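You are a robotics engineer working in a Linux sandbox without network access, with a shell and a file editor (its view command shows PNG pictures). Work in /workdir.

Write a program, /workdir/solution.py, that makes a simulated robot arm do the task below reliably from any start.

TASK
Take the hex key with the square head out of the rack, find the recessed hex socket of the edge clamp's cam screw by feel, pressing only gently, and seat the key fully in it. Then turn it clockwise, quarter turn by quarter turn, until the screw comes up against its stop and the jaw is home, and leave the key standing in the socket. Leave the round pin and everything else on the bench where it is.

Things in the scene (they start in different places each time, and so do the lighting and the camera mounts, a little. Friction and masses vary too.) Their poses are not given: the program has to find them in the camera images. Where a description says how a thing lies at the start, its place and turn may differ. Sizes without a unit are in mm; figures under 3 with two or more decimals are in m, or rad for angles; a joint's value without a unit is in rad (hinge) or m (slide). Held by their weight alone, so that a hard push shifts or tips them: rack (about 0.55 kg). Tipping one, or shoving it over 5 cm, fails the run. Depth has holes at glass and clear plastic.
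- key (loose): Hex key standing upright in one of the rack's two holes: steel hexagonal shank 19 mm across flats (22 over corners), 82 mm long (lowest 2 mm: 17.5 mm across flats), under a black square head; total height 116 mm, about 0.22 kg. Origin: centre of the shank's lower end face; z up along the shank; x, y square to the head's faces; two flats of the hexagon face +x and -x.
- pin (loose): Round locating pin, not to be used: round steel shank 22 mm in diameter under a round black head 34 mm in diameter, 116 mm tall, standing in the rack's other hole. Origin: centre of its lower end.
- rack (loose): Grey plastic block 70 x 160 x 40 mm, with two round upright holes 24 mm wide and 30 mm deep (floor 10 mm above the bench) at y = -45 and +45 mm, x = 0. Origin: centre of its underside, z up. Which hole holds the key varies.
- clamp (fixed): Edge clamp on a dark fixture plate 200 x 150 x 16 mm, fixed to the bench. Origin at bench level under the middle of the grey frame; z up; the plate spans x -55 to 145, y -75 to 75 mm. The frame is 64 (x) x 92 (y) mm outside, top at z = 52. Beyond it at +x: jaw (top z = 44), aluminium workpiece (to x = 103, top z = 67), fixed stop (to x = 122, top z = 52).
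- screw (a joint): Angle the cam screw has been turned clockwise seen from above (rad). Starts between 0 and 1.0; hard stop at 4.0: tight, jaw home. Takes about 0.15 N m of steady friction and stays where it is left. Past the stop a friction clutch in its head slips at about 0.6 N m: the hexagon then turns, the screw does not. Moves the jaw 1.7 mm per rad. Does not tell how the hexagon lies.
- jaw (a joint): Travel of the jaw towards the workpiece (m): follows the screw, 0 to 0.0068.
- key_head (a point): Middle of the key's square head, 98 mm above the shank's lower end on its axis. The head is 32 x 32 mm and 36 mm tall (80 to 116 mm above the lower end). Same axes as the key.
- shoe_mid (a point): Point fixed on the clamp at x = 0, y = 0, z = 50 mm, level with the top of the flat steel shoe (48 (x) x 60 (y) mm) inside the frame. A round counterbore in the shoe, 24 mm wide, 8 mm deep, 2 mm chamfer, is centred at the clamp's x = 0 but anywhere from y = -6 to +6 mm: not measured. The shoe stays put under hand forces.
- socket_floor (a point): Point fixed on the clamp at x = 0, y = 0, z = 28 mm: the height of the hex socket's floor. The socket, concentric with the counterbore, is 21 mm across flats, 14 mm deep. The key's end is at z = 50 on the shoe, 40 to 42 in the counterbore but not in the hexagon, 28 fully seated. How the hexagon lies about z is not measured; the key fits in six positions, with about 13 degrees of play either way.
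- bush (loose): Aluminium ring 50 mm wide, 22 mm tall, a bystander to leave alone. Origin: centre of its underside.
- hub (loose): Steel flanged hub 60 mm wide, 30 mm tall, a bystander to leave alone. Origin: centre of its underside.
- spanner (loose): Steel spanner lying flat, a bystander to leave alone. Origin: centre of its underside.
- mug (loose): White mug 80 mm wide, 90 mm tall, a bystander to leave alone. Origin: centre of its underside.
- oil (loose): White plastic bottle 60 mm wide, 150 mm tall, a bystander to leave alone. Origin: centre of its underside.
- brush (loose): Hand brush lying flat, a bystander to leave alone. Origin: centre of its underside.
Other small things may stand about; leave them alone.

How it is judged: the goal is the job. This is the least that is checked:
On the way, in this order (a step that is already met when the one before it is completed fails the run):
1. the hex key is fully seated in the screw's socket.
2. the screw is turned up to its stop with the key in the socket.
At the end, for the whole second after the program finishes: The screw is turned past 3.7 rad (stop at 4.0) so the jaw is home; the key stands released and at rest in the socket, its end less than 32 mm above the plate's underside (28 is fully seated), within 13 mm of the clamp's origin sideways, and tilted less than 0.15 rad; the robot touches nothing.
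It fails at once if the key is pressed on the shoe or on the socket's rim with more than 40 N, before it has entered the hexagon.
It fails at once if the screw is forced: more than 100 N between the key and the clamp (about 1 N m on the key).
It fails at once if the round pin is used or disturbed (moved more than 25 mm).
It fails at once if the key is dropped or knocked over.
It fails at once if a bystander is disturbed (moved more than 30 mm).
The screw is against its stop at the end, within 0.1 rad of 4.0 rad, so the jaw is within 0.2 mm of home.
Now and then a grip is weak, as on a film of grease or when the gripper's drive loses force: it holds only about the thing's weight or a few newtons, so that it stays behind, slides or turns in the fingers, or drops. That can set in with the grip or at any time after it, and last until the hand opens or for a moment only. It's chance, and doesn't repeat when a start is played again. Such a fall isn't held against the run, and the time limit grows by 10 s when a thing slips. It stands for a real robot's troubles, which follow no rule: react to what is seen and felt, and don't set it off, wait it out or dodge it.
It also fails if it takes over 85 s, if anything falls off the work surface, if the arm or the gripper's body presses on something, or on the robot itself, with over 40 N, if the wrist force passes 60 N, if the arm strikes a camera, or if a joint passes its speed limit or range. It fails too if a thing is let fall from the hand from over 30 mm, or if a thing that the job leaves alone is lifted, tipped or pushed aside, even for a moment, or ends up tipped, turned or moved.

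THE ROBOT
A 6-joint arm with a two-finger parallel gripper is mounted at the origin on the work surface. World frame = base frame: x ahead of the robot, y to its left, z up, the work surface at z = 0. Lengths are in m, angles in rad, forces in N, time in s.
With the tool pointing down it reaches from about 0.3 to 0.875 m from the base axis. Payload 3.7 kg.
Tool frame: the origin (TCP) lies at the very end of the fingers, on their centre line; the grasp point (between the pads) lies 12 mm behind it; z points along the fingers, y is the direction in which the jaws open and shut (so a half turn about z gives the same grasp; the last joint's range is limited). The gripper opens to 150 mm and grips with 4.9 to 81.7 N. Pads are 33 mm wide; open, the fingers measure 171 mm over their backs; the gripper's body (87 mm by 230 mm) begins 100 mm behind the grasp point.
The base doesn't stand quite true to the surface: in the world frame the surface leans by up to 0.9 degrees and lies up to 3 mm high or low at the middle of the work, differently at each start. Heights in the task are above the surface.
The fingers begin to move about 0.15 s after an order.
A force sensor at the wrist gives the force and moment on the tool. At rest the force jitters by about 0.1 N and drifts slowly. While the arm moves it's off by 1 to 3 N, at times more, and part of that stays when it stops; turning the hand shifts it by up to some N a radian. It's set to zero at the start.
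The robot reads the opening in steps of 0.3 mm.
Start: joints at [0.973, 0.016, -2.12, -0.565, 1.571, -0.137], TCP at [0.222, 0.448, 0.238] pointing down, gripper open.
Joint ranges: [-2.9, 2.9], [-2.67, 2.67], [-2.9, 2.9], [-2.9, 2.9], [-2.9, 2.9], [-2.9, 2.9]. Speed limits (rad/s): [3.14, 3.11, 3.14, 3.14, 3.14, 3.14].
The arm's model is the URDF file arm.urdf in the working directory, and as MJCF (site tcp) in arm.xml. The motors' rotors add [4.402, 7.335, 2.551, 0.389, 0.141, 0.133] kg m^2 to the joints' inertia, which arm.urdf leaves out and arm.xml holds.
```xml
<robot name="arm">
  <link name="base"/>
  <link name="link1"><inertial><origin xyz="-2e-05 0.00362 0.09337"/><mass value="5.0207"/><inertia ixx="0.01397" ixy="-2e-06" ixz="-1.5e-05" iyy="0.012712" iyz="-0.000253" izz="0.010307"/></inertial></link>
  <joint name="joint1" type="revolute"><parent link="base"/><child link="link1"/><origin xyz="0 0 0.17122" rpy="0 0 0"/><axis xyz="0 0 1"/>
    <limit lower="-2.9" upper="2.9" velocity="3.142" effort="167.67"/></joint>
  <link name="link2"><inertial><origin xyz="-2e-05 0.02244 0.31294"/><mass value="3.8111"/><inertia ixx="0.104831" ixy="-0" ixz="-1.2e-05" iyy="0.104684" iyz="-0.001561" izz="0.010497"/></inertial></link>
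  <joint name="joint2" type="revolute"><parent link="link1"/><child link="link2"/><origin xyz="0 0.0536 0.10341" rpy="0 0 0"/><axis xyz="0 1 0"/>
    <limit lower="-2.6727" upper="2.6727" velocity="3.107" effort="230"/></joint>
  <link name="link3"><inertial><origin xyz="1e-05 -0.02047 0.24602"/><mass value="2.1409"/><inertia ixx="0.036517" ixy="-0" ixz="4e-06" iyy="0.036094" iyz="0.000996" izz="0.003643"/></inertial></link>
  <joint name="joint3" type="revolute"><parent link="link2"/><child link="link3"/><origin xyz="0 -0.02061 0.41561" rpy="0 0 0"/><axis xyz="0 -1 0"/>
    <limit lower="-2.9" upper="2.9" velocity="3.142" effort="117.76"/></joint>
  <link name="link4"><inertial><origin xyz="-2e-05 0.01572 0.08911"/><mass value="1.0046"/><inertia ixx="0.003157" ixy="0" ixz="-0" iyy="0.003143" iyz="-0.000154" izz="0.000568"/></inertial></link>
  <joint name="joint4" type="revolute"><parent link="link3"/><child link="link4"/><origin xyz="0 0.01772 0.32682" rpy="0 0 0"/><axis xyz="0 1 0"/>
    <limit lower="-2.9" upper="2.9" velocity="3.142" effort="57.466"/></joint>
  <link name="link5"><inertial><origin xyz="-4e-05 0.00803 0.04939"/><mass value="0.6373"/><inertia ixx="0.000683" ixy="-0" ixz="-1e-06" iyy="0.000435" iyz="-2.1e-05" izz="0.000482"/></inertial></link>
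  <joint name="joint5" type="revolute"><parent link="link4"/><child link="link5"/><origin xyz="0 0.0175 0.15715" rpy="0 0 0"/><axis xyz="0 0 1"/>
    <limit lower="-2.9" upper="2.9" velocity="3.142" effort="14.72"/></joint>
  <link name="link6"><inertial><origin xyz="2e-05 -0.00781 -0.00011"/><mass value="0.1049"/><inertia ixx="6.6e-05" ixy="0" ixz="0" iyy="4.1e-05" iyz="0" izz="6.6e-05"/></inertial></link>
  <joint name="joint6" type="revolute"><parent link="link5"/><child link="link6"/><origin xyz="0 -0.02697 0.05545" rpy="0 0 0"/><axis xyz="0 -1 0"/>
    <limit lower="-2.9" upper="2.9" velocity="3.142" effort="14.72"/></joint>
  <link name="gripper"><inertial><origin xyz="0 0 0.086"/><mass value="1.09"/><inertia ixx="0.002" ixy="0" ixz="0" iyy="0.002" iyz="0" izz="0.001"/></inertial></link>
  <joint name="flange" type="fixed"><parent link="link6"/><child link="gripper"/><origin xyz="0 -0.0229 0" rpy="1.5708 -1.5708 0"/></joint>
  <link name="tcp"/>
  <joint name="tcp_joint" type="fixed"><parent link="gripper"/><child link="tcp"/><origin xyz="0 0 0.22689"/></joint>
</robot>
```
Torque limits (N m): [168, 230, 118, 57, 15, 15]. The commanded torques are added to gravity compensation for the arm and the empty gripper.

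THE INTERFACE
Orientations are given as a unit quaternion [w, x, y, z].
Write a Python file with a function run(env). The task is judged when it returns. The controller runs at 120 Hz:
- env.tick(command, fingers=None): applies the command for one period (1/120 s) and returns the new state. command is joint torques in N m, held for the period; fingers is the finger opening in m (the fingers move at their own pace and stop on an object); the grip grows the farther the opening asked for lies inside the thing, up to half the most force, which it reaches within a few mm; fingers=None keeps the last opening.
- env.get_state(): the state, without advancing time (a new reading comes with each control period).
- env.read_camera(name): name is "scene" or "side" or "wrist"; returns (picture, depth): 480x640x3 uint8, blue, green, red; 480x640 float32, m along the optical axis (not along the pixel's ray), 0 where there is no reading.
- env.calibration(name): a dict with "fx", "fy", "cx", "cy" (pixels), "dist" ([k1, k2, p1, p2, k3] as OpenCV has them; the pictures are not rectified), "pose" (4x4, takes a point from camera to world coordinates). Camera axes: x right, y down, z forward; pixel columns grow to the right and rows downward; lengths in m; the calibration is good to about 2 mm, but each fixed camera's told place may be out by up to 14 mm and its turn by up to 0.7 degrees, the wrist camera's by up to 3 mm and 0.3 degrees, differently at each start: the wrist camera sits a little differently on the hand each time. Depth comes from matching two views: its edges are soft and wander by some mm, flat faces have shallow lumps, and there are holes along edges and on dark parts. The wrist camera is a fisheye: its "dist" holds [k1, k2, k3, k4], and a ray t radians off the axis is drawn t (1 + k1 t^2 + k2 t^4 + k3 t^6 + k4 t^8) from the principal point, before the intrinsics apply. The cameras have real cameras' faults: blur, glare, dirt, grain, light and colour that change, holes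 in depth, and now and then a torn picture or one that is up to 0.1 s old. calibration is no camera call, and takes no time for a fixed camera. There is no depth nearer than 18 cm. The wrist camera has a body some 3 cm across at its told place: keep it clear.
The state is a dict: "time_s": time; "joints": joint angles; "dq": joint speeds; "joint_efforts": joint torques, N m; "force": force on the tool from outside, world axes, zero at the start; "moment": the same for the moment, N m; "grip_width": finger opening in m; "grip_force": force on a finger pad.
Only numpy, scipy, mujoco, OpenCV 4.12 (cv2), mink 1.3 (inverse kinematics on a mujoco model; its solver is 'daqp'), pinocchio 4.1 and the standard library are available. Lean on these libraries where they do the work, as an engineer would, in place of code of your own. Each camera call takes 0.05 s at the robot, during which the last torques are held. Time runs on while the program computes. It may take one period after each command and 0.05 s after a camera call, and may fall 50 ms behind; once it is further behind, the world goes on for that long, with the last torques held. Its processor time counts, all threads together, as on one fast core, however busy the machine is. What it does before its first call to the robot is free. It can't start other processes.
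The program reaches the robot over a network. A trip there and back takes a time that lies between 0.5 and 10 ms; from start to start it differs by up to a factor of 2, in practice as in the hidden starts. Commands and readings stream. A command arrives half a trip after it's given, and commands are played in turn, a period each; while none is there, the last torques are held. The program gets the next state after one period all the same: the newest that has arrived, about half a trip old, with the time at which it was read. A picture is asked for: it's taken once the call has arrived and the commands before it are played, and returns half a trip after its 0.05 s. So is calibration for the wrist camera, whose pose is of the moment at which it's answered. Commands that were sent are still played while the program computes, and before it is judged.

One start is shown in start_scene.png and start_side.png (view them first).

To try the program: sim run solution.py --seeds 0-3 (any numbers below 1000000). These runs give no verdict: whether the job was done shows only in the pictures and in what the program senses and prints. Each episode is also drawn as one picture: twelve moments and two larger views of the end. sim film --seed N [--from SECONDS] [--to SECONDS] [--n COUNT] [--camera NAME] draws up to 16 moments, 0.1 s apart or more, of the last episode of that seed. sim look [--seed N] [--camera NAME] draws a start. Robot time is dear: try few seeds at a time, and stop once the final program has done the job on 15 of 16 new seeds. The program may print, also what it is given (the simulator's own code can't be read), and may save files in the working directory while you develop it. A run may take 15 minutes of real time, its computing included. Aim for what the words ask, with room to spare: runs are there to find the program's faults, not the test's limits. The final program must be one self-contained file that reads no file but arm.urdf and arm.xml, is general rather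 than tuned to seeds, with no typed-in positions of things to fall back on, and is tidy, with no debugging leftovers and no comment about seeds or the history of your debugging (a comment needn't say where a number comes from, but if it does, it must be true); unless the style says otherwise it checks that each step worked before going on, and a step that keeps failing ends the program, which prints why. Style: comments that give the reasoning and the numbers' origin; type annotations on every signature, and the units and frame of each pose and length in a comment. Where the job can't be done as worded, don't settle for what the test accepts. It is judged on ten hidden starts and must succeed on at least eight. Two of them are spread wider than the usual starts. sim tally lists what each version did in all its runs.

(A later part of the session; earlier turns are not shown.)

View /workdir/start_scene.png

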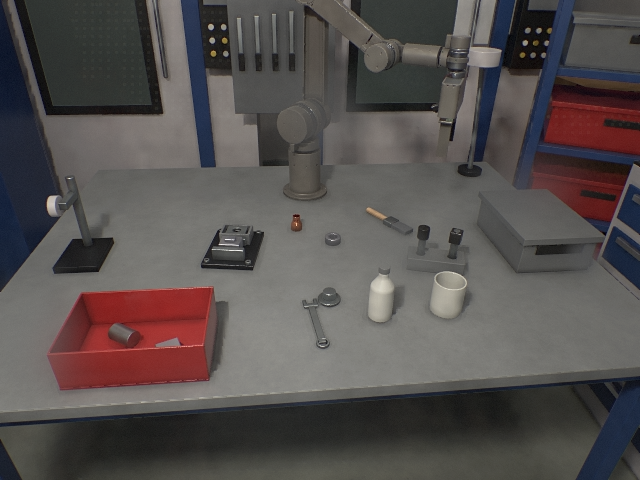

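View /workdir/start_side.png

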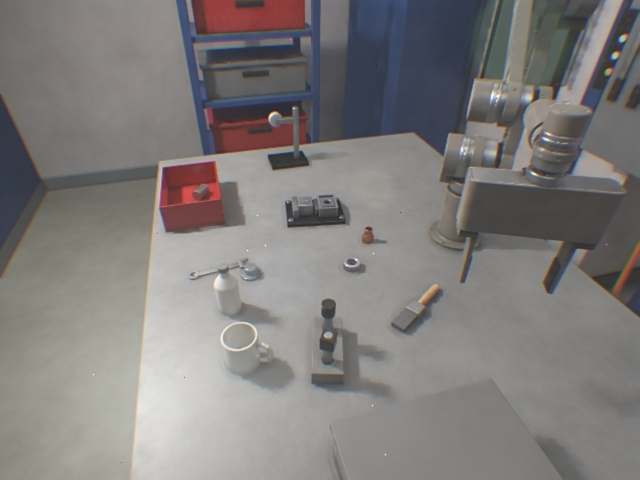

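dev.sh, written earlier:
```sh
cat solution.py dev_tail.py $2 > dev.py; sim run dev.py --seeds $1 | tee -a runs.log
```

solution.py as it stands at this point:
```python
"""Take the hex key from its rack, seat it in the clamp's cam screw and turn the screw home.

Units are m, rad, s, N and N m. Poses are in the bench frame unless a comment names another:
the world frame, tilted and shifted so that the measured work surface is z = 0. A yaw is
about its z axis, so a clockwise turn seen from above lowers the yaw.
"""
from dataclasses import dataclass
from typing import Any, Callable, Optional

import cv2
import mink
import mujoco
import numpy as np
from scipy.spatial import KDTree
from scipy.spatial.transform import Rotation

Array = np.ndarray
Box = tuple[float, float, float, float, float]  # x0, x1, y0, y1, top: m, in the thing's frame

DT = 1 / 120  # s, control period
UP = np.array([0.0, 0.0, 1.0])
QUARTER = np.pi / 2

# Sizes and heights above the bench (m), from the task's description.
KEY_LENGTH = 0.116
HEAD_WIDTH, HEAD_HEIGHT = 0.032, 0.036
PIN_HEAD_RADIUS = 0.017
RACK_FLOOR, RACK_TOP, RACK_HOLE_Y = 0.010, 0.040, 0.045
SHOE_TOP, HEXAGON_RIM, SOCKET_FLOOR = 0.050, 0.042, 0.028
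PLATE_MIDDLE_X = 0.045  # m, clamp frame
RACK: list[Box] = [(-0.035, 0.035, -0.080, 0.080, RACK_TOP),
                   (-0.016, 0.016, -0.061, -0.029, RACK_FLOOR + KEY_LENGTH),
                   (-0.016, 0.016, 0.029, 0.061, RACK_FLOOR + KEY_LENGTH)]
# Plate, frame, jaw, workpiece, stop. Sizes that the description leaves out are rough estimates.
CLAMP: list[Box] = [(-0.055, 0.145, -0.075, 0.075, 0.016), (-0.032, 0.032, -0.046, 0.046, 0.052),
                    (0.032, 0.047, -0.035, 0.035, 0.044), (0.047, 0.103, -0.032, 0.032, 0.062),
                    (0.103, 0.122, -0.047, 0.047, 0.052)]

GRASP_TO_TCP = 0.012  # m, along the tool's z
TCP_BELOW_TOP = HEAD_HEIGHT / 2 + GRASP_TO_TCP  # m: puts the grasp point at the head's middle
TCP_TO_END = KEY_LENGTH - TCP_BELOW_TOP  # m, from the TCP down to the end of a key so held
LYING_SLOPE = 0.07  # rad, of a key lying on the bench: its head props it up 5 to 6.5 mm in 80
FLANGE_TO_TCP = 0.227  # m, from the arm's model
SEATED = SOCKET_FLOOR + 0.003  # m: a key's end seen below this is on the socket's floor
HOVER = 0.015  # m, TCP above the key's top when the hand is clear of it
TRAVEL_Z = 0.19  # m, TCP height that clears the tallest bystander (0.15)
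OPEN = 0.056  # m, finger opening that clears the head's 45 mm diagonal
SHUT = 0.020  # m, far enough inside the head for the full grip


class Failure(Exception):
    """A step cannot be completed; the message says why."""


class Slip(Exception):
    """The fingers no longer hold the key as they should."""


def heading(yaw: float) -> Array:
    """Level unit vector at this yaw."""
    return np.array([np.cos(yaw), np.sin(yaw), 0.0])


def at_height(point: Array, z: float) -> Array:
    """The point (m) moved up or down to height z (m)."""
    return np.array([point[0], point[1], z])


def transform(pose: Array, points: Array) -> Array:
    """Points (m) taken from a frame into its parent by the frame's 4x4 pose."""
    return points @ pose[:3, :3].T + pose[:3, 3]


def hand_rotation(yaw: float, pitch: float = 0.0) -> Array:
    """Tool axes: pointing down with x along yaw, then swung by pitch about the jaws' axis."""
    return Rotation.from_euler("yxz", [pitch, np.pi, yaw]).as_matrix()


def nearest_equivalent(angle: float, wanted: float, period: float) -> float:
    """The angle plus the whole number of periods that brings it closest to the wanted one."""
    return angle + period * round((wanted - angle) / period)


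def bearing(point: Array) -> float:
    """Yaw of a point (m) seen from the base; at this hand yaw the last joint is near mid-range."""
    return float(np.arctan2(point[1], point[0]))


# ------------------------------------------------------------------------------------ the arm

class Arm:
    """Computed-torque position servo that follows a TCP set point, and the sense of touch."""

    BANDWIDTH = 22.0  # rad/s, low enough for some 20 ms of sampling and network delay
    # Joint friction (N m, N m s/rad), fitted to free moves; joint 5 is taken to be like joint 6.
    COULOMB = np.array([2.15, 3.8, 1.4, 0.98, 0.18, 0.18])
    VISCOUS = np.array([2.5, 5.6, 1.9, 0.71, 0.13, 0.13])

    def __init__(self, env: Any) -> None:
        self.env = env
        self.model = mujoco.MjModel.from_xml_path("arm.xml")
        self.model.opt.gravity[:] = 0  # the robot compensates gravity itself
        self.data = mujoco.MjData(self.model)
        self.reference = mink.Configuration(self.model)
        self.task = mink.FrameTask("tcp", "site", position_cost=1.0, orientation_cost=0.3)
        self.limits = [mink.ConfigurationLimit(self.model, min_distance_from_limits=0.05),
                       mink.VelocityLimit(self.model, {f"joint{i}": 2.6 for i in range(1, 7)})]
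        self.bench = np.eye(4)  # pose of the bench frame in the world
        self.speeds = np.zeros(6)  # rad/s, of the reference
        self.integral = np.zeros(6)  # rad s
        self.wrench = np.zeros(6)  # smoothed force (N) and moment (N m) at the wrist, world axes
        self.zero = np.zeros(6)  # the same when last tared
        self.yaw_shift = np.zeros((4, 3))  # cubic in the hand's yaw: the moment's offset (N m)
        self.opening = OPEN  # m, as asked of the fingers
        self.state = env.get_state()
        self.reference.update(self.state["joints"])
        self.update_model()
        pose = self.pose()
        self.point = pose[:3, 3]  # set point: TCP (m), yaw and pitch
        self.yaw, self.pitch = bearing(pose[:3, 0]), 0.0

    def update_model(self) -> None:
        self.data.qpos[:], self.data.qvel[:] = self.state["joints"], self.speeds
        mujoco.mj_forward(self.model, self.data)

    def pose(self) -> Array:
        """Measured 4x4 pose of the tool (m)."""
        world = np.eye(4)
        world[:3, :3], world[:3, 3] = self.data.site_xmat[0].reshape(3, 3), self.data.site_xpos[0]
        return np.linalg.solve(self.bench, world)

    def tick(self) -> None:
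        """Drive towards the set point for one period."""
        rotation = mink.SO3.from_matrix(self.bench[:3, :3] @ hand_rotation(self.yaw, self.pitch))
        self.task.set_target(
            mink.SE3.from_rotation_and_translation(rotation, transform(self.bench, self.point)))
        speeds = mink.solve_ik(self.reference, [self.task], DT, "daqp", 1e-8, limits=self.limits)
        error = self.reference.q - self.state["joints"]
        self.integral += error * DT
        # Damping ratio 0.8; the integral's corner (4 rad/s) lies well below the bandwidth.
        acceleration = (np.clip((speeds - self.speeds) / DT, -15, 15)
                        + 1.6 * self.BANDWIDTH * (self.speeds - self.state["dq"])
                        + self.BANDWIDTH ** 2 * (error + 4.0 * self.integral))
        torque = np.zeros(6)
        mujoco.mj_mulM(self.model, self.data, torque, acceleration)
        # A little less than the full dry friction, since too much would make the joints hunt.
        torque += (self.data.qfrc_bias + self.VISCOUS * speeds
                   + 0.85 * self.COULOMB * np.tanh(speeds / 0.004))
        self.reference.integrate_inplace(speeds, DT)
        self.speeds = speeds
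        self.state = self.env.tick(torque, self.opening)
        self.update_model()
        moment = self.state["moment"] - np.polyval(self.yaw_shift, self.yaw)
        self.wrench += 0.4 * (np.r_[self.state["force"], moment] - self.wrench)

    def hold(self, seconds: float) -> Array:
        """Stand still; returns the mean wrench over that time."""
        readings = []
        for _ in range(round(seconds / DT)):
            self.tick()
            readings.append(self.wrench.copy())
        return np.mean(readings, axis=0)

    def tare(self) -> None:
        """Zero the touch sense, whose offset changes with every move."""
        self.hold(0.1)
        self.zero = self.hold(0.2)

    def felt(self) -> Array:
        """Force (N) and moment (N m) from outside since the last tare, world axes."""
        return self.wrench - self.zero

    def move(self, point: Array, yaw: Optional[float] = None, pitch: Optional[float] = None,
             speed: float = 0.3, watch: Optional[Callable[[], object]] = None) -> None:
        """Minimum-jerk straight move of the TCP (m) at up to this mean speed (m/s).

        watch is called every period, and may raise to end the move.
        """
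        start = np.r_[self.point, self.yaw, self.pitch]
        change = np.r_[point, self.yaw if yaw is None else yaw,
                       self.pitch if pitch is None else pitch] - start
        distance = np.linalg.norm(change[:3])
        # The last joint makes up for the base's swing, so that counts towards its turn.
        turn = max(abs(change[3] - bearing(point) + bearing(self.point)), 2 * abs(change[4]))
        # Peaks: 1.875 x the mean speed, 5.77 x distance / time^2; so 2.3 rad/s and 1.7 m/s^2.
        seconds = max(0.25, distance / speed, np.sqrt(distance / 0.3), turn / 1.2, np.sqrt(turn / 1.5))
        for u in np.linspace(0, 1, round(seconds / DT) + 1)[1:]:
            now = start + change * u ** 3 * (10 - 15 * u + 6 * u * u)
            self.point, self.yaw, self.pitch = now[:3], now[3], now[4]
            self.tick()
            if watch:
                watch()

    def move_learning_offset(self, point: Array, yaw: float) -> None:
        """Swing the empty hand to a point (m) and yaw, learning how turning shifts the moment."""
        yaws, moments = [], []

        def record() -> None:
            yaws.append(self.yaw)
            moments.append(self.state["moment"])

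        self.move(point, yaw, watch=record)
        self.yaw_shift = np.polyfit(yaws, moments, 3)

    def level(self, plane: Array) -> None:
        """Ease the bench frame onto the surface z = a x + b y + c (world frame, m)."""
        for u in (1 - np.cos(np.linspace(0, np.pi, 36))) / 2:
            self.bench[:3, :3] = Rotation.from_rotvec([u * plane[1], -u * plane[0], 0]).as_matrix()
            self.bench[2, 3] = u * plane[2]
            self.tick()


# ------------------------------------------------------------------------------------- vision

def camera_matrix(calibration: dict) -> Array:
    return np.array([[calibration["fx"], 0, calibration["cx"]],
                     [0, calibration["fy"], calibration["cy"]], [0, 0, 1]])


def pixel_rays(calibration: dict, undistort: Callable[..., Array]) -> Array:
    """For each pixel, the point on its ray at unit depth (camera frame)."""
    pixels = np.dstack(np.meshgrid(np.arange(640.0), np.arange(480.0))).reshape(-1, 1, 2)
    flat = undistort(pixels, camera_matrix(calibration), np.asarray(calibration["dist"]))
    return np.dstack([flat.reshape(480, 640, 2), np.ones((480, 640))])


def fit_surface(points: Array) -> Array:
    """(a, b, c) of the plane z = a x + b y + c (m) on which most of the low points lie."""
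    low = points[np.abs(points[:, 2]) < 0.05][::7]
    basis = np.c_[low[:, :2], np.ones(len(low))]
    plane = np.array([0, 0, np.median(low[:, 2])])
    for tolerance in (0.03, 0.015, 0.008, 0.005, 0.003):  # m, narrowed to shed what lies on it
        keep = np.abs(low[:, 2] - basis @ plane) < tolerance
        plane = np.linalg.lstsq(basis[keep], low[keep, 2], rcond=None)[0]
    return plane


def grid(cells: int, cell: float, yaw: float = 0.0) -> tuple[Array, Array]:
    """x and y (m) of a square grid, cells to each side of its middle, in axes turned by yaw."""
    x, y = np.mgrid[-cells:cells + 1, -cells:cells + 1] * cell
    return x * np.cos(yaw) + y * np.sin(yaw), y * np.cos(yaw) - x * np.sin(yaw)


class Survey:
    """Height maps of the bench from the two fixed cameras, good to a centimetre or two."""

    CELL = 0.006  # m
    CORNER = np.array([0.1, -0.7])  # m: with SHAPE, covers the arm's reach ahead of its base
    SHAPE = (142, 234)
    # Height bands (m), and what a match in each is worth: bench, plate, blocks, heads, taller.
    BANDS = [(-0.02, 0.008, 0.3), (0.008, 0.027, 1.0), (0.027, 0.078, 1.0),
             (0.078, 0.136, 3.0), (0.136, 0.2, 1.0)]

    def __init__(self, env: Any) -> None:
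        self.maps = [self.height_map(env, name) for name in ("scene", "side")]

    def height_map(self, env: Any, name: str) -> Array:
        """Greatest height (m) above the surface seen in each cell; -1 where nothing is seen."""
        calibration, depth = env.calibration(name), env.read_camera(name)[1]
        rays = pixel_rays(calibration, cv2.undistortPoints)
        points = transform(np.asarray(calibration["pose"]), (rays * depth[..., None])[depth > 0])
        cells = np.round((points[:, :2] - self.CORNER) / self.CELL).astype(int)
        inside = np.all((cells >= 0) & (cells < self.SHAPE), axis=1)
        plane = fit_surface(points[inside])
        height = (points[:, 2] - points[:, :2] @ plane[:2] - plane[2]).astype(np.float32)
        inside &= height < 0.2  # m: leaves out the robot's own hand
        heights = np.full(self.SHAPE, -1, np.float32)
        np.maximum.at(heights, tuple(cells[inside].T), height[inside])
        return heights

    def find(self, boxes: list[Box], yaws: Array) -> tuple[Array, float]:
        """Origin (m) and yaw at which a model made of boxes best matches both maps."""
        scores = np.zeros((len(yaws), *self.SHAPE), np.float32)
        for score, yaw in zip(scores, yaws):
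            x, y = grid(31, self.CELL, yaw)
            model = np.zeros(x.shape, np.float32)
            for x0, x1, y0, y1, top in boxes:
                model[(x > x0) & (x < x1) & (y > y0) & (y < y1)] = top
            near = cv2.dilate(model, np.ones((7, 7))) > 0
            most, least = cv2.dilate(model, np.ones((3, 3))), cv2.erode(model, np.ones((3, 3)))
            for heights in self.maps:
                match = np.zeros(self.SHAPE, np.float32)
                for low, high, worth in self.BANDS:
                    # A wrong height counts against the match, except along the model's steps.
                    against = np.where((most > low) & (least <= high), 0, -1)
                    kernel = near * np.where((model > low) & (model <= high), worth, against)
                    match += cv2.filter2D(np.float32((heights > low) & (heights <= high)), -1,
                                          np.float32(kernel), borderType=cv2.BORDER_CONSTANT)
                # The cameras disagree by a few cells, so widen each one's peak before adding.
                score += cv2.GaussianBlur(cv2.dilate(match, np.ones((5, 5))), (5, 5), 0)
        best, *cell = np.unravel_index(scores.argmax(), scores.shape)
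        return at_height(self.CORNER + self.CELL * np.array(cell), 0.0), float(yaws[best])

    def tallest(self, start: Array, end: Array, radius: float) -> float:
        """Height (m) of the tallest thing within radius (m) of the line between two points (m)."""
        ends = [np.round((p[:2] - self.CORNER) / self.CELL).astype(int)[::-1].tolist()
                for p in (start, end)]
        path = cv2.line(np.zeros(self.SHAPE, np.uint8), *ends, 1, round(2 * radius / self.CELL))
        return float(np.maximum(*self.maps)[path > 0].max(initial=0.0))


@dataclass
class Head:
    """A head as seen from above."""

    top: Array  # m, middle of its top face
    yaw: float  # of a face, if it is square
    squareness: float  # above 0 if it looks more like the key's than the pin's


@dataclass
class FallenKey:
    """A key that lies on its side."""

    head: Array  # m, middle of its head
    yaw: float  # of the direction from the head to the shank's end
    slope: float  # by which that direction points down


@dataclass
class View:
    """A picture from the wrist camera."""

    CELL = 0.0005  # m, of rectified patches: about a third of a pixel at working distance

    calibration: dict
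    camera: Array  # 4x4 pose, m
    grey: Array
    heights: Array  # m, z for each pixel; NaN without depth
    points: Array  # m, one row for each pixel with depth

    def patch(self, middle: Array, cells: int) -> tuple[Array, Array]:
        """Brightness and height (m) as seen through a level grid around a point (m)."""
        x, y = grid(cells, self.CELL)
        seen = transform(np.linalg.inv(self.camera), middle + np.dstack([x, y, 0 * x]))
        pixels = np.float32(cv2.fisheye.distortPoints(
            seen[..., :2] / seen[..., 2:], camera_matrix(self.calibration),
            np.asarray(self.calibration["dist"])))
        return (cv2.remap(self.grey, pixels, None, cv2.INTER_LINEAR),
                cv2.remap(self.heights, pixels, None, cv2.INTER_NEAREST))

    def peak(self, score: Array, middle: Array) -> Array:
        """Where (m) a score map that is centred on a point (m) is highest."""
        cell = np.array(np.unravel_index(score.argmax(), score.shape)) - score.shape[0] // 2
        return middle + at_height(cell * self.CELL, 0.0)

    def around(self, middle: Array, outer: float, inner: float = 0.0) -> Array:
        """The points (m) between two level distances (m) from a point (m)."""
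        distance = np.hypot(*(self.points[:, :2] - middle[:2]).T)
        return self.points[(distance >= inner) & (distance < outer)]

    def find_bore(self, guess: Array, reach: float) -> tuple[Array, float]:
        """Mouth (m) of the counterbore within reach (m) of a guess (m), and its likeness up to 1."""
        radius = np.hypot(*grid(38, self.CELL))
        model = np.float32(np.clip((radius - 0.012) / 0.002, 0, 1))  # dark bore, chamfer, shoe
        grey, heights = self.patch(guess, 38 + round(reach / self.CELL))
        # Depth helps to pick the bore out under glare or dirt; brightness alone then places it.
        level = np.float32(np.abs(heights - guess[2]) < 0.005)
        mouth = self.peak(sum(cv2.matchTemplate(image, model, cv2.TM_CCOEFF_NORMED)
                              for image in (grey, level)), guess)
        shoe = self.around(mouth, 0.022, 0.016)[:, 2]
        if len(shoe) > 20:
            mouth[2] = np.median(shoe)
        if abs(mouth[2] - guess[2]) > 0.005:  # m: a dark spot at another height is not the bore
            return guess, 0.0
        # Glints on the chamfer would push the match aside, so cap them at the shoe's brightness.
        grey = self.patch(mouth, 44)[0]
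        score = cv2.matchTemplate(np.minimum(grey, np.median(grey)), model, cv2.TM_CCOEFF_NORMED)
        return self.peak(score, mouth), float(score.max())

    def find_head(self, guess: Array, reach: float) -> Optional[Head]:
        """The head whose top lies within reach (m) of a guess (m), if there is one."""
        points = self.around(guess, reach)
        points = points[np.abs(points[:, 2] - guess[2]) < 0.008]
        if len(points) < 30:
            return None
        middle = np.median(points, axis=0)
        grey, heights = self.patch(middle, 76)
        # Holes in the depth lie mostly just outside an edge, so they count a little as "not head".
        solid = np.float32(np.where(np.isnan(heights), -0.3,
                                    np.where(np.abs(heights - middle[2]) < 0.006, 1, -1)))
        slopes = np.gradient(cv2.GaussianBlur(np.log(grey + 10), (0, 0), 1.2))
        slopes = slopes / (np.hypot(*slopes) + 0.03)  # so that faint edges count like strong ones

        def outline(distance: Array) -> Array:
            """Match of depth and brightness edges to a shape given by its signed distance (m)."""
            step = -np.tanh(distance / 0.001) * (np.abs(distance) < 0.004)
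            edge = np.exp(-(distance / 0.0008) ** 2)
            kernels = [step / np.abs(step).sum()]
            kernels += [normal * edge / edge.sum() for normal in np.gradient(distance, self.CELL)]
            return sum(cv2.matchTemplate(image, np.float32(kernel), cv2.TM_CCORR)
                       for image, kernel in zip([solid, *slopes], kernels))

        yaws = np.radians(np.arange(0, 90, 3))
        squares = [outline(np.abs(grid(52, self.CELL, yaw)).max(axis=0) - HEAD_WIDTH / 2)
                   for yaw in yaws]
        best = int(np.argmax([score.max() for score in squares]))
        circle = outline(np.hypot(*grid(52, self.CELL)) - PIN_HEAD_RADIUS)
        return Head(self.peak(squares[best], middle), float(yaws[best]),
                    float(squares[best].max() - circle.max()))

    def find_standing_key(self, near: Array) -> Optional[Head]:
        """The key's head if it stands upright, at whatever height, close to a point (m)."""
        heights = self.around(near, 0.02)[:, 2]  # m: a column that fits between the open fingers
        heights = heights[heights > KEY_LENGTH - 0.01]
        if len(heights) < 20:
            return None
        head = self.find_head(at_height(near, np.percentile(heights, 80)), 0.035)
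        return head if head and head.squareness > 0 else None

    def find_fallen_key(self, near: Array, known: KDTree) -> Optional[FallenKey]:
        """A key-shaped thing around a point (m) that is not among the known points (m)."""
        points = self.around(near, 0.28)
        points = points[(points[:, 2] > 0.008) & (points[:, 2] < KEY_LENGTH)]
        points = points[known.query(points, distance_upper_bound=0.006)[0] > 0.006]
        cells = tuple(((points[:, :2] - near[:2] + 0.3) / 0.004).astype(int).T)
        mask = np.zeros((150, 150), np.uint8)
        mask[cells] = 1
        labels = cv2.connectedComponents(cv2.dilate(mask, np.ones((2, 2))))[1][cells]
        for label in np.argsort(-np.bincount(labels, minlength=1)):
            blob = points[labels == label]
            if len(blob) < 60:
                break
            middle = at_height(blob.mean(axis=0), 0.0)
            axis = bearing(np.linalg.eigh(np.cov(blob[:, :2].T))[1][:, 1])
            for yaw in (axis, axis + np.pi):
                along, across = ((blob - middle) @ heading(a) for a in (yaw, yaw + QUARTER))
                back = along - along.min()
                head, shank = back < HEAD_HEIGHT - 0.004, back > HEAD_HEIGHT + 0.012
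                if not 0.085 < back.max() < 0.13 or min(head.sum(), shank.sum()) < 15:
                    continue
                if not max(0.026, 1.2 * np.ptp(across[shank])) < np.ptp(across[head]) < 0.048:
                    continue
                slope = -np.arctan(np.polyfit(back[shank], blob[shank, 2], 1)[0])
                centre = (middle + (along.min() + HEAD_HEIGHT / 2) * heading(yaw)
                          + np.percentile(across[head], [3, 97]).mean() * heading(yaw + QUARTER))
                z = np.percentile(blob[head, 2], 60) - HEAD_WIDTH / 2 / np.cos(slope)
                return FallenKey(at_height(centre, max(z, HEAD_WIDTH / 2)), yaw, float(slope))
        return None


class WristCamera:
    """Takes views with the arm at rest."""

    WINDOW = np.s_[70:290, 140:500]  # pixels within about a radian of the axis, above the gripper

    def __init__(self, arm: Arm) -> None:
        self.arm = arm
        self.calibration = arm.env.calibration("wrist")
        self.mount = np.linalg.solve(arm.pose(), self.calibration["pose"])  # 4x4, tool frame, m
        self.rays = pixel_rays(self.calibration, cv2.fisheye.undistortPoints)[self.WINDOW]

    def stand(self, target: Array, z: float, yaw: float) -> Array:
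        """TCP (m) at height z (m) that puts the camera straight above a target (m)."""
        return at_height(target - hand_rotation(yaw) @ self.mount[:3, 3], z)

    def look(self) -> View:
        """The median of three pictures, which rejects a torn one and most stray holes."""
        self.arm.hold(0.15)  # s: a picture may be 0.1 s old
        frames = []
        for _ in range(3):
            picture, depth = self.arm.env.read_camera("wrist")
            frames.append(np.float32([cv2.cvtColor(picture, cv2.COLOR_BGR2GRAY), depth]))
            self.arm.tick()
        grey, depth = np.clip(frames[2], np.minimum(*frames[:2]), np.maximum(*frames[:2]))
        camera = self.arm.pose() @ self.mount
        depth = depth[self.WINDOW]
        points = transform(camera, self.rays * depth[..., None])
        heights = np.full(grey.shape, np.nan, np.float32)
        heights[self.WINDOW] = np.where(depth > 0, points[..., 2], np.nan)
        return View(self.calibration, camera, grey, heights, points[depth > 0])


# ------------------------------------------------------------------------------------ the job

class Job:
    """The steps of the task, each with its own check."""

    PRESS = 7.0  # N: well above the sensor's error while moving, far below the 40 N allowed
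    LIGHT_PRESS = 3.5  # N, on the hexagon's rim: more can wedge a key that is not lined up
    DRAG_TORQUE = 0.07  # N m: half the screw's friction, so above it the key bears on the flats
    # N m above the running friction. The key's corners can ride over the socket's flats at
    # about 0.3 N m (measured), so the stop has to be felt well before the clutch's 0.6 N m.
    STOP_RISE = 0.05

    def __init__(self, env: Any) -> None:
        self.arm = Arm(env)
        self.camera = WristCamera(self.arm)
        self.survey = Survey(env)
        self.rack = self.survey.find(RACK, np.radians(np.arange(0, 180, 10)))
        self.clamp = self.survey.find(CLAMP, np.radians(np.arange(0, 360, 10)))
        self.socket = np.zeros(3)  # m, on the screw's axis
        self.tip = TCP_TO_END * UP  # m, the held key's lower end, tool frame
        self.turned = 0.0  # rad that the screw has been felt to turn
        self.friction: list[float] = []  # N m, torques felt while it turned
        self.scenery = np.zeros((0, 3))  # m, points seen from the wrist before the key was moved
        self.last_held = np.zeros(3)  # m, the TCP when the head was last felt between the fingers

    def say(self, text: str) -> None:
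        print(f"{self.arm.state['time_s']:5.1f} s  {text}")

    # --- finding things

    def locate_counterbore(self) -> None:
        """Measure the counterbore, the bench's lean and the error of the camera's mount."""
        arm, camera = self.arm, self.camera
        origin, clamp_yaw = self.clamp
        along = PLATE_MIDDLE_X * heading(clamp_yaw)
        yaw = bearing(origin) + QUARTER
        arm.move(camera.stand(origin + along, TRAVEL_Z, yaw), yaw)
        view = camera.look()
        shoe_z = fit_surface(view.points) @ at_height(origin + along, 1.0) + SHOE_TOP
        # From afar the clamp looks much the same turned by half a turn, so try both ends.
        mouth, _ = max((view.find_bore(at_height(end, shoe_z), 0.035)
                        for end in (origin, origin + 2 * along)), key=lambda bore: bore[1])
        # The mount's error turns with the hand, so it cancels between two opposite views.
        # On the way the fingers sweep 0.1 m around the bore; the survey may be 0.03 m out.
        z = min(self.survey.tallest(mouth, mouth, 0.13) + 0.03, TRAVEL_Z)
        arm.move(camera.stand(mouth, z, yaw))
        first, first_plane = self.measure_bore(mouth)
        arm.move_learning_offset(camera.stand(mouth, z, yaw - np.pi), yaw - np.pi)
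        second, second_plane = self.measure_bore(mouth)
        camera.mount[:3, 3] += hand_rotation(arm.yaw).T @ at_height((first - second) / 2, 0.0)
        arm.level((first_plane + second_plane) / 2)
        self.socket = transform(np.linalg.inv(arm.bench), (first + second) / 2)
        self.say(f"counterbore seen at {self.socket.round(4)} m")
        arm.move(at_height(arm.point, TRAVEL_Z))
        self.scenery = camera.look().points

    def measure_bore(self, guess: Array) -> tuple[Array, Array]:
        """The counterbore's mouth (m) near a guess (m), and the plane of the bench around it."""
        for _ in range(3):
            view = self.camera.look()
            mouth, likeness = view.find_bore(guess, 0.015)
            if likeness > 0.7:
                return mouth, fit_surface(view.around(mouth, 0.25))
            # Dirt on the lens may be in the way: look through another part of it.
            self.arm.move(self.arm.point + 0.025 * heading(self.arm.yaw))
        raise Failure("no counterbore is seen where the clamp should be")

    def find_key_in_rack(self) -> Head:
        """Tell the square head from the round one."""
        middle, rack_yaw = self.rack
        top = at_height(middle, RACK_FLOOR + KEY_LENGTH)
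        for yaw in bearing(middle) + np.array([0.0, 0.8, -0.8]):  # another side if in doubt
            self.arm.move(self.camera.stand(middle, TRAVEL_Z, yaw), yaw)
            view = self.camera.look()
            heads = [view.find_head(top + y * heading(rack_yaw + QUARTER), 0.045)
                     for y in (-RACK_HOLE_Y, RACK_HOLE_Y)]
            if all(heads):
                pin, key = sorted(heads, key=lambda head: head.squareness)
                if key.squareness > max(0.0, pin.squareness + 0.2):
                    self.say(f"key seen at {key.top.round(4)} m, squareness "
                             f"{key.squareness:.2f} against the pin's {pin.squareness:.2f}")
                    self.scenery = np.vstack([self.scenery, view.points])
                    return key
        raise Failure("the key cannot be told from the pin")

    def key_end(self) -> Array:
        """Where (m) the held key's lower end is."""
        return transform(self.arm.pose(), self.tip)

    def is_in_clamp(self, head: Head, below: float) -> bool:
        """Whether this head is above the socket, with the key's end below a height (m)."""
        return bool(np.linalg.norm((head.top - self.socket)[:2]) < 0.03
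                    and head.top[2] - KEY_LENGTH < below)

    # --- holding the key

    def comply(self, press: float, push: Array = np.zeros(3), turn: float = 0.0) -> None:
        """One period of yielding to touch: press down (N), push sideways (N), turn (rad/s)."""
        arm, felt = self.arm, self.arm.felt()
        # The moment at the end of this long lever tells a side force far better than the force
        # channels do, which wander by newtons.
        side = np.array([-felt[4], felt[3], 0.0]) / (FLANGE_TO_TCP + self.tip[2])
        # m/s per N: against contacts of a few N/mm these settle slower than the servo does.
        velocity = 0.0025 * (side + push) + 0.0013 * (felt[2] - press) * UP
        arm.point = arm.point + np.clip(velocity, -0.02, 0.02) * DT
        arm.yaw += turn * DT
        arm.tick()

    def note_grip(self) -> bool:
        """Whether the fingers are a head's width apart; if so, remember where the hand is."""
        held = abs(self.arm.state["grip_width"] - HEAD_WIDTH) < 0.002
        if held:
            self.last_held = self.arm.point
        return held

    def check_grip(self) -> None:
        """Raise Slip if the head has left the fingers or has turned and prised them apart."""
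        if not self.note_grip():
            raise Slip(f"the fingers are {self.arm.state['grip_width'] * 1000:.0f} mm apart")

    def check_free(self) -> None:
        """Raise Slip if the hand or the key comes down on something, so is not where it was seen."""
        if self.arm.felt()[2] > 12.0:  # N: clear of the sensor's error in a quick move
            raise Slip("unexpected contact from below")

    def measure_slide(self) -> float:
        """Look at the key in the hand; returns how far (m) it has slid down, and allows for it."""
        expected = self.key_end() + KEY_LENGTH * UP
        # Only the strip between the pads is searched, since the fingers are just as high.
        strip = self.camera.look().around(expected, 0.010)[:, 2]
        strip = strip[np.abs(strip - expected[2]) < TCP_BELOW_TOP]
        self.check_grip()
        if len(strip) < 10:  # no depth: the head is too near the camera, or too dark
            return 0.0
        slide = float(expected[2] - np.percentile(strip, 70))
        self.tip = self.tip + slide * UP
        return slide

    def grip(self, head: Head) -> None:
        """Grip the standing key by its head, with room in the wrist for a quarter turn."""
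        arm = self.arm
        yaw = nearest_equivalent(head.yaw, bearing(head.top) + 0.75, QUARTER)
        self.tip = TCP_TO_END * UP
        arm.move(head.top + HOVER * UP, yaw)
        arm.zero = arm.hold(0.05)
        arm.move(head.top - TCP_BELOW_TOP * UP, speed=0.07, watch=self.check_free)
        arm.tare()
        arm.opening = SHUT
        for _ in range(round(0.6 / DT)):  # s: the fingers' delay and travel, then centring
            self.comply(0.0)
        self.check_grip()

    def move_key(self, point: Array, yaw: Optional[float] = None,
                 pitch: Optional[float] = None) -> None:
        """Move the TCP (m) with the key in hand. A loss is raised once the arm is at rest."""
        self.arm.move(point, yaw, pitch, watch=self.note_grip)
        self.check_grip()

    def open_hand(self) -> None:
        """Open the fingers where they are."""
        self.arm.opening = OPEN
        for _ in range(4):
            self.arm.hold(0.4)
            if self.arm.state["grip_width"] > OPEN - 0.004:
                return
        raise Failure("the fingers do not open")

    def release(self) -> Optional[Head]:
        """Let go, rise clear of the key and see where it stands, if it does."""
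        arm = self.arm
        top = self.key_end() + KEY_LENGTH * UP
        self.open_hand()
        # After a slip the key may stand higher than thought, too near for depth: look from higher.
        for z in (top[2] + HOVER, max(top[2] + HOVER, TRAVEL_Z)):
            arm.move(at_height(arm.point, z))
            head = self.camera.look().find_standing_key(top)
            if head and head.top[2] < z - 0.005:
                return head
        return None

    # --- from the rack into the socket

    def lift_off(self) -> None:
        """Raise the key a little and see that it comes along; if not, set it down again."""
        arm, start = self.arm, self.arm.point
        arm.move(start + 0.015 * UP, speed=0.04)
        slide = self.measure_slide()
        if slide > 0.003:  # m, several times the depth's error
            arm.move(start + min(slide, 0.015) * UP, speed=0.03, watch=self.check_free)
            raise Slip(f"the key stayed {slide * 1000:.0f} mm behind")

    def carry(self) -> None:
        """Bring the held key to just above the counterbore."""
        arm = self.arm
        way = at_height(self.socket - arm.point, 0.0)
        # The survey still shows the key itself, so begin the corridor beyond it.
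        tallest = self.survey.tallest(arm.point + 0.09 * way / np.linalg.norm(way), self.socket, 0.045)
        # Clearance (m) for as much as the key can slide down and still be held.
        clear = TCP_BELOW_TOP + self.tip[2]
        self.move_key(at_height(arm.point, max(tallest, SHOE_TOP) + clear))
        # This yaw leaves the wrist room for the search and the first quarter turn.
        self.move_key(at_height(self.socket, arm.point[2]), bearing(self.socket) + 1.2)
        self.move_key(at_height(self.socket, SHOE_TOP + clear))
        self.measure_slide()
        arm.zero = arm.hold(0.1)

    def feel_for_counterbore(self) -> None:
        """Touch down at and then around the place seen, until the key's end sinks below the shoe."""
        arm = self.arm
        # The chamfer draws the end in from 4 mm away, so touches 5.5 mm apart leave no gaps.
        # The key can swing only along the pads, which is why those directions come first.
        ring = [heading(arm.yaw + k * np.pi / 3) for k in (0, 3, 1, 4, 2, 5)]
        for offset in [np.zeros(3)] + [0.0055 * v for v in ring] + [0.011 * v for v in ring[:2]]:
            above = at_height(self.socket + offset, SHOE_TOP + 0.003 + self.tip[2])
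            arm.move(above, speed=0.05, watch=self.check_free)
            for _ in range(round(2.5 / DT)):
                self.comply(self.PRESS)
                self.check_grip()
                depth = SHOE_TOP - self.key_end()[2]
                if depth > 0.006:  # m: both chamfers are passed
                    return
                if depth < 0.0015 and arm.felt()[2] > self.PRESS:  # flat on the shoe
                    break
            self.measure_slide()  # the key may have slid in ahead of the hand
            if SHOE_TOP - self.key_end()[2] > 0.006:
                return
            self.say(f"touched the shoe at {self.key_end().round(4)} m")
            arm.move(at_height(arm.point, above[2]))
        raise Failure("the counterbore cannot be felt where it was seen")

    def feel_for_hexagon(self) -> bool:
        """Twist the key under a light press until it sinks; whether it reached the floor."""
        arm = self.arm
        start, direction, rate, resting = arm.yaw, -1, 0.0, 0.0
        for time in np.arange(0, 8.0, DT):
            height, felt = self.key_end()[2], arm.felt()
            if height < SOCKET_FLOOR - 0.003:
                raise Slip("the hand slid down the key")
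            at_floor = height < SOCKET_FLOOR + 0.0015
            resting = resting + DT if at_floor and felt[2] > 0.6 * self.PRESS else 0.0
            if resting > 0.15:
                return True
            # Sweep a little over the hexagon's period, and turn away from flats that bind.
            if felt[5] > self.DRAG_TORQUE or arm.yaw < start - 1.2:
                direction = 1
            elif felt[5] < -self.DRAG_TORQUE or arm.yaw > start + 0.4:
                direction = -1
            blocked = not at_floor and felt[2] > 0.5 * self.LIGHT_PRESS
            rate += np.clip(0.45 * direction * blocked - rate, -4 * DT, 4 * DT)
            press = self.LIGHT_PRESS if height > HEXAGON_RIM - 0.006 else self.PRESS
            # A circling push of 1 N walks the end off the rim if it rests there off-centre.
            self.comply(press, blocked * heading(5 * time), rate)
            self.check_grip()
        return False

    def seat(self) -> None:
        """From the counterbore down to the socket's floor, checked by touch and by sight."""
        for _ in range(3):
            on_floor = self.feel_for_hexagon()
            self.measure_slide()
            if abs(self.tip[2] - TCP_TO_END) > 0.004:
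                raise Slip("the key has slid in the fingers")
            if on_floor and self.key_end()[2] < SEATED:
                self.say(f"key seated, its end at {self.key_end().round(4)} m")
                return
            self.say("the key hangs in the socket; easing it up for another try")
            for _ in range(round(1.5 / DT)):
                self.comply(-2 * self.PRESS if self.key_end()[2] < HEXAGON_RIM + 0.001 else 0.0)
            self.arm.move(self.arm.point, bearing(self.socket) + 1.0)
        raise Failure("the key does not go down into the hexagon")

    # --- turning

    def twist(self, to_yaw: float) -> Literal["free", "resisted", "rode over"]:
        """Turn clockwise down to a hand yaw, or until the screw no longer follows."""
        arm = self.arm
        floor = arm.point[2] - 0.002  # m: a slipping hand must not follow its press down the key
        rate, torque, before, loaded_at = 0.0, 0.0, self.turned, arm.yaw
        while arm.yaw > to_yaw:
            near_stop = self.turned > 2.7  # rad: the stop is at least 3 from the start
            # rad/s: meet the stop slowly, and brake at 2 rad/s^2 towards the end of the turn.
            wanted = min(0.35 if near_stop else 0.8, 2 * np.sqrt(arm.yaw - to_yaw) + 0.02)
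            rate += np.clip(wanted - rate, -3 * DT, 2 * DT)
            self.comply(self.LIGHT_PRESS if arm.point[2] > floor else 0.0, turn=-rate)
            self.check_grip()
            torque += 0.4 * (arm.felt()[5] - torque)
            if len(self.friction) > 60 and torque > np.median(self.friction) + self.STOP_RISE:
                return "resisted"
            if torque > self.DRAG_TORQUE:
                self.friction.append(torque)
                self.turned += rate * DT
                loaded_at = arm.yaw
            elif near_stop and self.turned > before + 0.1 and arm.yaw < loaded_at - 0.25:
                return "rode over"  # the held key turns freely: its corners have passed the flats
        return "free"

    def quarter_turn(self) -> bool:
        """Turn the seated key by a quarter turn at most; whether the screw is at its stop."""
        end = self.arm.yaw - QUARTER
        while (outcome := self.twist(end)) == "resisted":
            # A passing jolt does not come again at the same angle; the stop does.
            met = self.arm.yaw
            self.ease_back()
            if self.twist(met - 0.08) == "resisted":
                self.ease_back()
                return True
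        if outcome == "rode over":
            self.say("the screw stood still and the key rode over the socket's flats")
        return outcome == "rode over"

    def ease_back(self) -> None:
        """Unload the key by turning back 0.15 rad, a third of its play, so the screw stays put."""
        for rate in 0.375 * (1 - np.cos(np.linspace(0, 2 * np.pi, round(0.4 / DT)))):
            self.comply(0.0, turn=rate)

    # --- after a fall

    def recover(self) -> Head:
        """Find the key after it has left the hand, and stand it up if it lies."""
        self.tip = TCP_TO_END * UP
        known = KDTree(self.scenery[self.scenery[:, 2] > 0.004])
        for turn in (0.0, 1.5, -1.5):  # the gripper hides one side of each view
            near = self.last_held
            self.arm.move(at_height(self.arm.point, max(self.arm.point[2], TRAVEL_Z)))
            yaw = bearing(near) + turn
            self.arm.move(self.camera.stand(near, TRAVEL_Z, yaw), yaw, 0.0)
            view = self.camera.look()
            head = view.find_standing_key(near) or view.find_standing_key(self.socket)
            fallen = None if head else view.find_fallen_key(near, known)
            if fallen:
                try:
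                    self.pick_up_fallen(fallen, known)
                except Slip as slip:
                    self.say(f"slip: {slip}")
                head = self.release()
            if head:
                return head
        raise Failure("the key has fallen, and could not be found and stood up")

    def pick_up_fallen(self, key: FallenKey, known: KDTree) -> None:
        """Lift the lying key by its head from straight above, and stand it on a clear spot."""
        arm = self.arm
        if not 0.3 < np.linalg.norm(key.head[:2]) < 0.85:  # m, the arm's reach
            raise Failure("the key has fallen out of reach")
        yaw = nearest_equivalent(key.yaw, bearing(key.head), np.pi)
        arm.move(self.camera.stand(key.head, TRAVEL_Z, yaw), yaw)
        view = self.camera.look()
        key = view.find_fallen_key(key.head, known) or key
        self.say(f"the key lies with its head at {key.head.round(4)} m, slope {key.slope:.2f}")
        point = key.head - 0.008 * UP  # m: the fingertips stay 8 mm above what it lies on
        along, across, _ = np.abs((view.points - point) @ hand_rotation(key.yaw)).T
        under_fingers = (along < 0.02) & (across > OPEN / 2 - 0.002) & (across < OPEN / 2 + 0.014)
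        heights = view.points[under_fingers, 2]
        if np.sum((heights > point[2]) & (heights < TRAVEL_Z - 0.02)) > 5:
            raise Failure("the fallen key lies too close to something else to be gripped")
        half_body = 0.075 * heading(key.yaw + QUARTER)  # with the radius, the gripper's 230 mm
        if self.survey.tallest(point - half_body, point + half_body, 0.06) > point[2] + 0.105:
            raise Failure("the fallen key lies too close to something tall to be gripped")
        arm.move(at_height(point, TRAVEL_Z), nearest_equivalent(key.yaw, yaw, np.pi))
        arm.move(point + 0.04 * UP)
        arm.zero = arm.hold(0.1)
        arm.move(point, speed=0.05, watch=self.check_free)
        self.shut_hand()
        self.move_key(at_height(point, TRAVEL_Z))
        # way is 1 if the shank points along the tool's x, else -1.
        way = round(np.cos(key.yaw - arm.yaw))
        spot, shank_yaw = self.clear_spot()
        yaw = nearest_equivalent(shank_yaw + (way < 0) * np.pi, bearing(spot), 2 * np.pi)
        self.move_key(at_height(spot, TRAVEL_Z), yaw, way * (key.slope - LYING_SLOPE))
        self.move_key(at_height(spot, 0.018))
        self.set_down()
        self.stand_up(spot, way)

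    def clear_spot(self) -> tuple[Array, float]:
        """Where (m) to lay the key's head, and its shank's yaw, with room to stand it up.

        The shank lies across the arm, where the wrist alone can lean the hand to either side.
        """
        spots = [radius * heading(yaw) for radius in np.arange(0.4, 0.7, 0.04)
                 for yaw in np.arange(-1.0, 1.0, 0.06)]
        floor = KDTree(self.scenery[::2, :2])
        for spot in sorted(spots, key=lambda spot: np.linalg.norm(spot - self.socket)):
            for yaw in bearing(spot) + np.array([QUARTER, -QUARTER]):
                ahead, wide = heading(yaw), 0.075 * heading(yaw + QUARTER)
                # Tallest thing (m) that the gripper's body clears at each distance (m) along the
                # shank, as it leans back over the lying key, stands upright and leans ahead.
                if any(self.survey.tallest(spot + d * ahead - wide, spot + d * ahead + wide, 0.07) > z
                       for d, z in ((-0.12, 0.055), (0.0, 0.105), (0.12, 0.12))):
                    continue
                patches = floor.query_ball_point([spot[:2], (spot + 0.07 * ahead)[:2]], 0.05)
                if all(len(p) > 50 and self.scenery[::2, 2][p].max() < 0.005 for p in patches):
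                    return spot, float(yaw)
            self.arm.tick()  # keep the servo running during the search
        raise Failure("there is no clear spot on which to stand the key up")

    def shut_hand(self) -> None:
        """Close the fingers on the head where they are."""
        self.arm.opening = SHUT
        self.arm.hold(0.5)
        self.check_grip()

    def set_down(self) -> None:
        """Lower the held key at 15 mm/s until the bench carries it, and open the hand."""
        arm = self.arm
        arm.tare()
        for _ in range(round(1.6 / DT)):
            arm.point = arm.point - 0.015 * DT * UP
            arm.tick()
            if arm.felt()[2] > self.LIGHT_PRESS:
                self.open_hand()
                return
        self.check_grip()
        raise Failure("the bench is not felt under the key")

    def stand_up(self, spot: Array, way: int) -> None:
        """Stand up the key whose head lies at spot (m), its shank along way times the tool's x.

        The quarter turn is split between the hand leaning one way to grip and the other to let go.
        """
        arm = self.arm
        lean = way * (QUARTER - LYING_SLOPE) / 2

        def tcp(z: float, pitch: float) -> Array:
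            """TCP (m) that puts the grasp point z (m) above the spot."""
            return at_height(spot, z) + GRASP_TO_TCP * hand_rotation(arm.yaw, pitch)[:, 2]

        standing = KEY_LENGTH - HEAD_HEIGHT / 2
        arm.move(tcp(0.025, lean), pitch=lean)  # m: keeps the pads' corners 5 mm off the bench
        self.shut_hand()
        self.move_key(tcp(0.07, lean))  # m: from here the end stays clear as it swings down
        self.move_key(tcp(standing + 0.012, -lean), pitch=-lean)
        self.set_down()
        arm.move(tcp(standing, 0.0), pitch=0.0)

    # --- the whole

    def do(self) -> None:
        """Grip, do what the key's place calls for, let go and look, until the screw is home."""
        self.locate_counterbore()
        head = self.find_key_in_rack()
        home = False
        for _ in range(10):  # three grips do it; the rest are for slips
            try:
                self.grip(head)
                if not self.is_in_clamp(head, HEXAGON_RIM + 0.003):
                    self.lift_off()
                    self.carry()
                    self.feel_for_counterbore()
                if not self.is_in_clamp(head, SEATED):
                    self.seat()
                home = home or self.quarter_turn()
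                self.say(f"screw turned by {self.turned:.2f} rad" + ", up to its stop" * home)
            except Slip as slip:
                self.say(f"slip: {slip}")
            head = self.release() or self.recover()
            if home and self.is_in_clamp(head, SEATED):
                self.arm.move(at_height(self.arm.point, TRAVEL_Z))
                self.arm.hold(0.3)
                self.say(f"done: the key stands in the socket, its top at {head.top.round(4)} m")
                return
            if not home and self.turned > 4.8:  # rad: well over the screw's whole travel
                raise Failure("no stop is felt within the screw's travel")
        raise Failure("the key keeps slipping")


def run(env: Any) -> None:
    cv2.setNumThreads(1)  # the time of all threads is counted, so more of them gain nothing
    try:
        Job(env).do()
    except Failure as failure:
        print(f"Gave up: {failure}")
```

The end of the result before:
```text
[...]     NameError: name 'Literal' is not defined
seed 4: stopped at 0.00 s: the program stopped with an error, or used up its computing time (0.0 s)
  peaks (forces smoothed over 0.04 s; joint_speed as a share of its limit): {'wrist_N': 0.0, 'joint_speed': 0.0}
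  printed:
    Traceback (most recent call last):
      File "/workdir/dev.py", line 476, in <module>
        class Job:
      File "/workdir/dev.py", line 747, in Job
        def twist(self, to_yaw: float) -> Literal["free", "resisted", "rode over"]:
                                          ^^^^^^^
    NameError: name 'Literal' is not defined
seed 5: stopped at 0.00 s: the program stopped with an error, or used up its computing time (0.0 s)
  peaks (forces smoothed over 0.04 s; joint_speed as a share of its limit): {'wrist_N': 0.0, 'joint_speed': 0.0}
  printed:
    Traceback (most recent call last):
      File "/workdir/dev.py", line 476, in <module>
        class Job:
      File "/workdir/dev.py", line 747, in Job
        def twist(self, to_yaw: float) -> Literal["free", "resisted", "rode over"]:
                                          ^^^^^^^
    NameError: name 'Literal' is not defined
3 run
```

```bash
cd /workdir; sed -i 's/Any, Callable, Optional/Any, Callable, Literal, Optional/' solution.py; python3 -c "import solution" && sh dev.sh 3-5 inj_drop.py
```

```text
seed 3: ran (74.39 s, 1.47 s of it while the program computed)
  peaks (forces smoothed over 0.04 s; joint_speed as a share of its limit): {'wrist_N': 5.54, 'joint_speed': 0.72}
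  printed:
      8.5 s  counterbore seen at [ 0.532  -0.2938  0.0499] m
     11.1 s  key seen at [0.5199 0.1508 0.1257] m, squareness 0.48 against the pin's -0.43
     14.8 s  slide 14.0
     15.0 s  slip: the key stayed 14 mm behind
     18.7 s  slide -0.8
     20.7 s  slip: the fingers are 20 mm apart
     26.8 s  the key lies with its head at [ 0.4371 -0.1876  0.017 ] m, slope 0.08
     47.1 s  slide -0.8
     49.2 s  slide -0.1
     54.1 s  slide 0.1
     54.1 s  key seated, its end at [ 0.5323 -0.295   0.0284] m
     56.4 s  screw turned by 1.28 rad
     62.9 s  screw turned by 2.80 rad
     71.3 s  screw turned by 3.79 rad, up to its stop
     73.1 s  done: the key stands in the socket, its top at [ 0.5324 -0.2941  0.1435] m
    data/r_47694.pkl
    WEAK 13.8-15.2 gf 15
    WEAK 36.6-36.8 gf 10
seed 4: ran (69.08 s, 1.37 s of it while the program computed)
  peaks (forces smoothed over 0.04 s; joint_speed as a share of its limit): {'wrist_N': 5.04, 'joint_speed': 0.72}
  printed:
      8.5 s  counterbore seen at [ 0.5491 -0.2449  0.0499] m
     11.1 s  key seen at [0.6144 0.2155 0.1258] m, squareness 0.49 against the pin's -0.36
     14.1 s  slide -0.7
     16.3 s  slip: the fingers are 20 mm apart
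     21.0 s  the key lies with its head at [ 0.5146 -0.1232  0.017 ] m, slope 0.05
     40.2 s  slide -0.7
     42.3 s  slide -0.1
     48.0 s  slide -0.0
     48.0 s  key seated, its end at [ 0.5501 -0.2458  0.0286] m
     50.4 s  screw turned by 1.00 rad
     56.9 s  screw turned by 2.49 rad
     65.9 s  screw turned by 3.88 rad, up to its stop
     67.8 s  done: the key stands in the socket, its top at [ 0.5503 -0.2461  0.1437] m
    data/r_22711.pkl
    WEAK 23.4-23.7 gf 12
    WEAK 32.7-32.8 gf 20
seed 5: ran (66.93 s, 1.35 s of it while the program computed)
  peaks (forces smoothed over 0.04 s; joint_speed as a share of its limit): {'wrist_N': 11.75, 'joint_speed': 0.83}
  printed:
      8.2 s  counterbore seen at [ 0.4975 -0.2199  0.05  ] m
     10.9 s  key seen at [0.3885 0.1743 0.1259] m, squareness 0.47 against the pin's -0.44
     13.9 s  slide -0.7
     16.0 s  slip: the fingers are 20 mm apart
     20.2 s  the key lies with its head at [ 0.5773 -0.0693  0.0167] m, slope 0.04
     38.3 s  slide -0.5
     40.0 s  slide -0.0
     46.0 s  slide 0.0
     46.0 s  key seated, its end at [ 0.4986 -0.2198  0.0286] m
     48.3 s  screw turned by 1.07 rad
     54.8 s  screw turned by 2.60 rad
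     63.8 s  screw turned by 3.89 rad, up to its stop
     65.6 s  done: the key stands in the socket, its top at [ 0.498  -0.2204  0.1436] m
    data/r_46725.pkl
seed 3 drawn, picture: /workdir/pics/film_24_3.png
seed 4 drawn, picture: /workdir/pics/film_24_4.png
seed 5 drawn, picture: /workdir/pics/film_24_5.png
3 run
```

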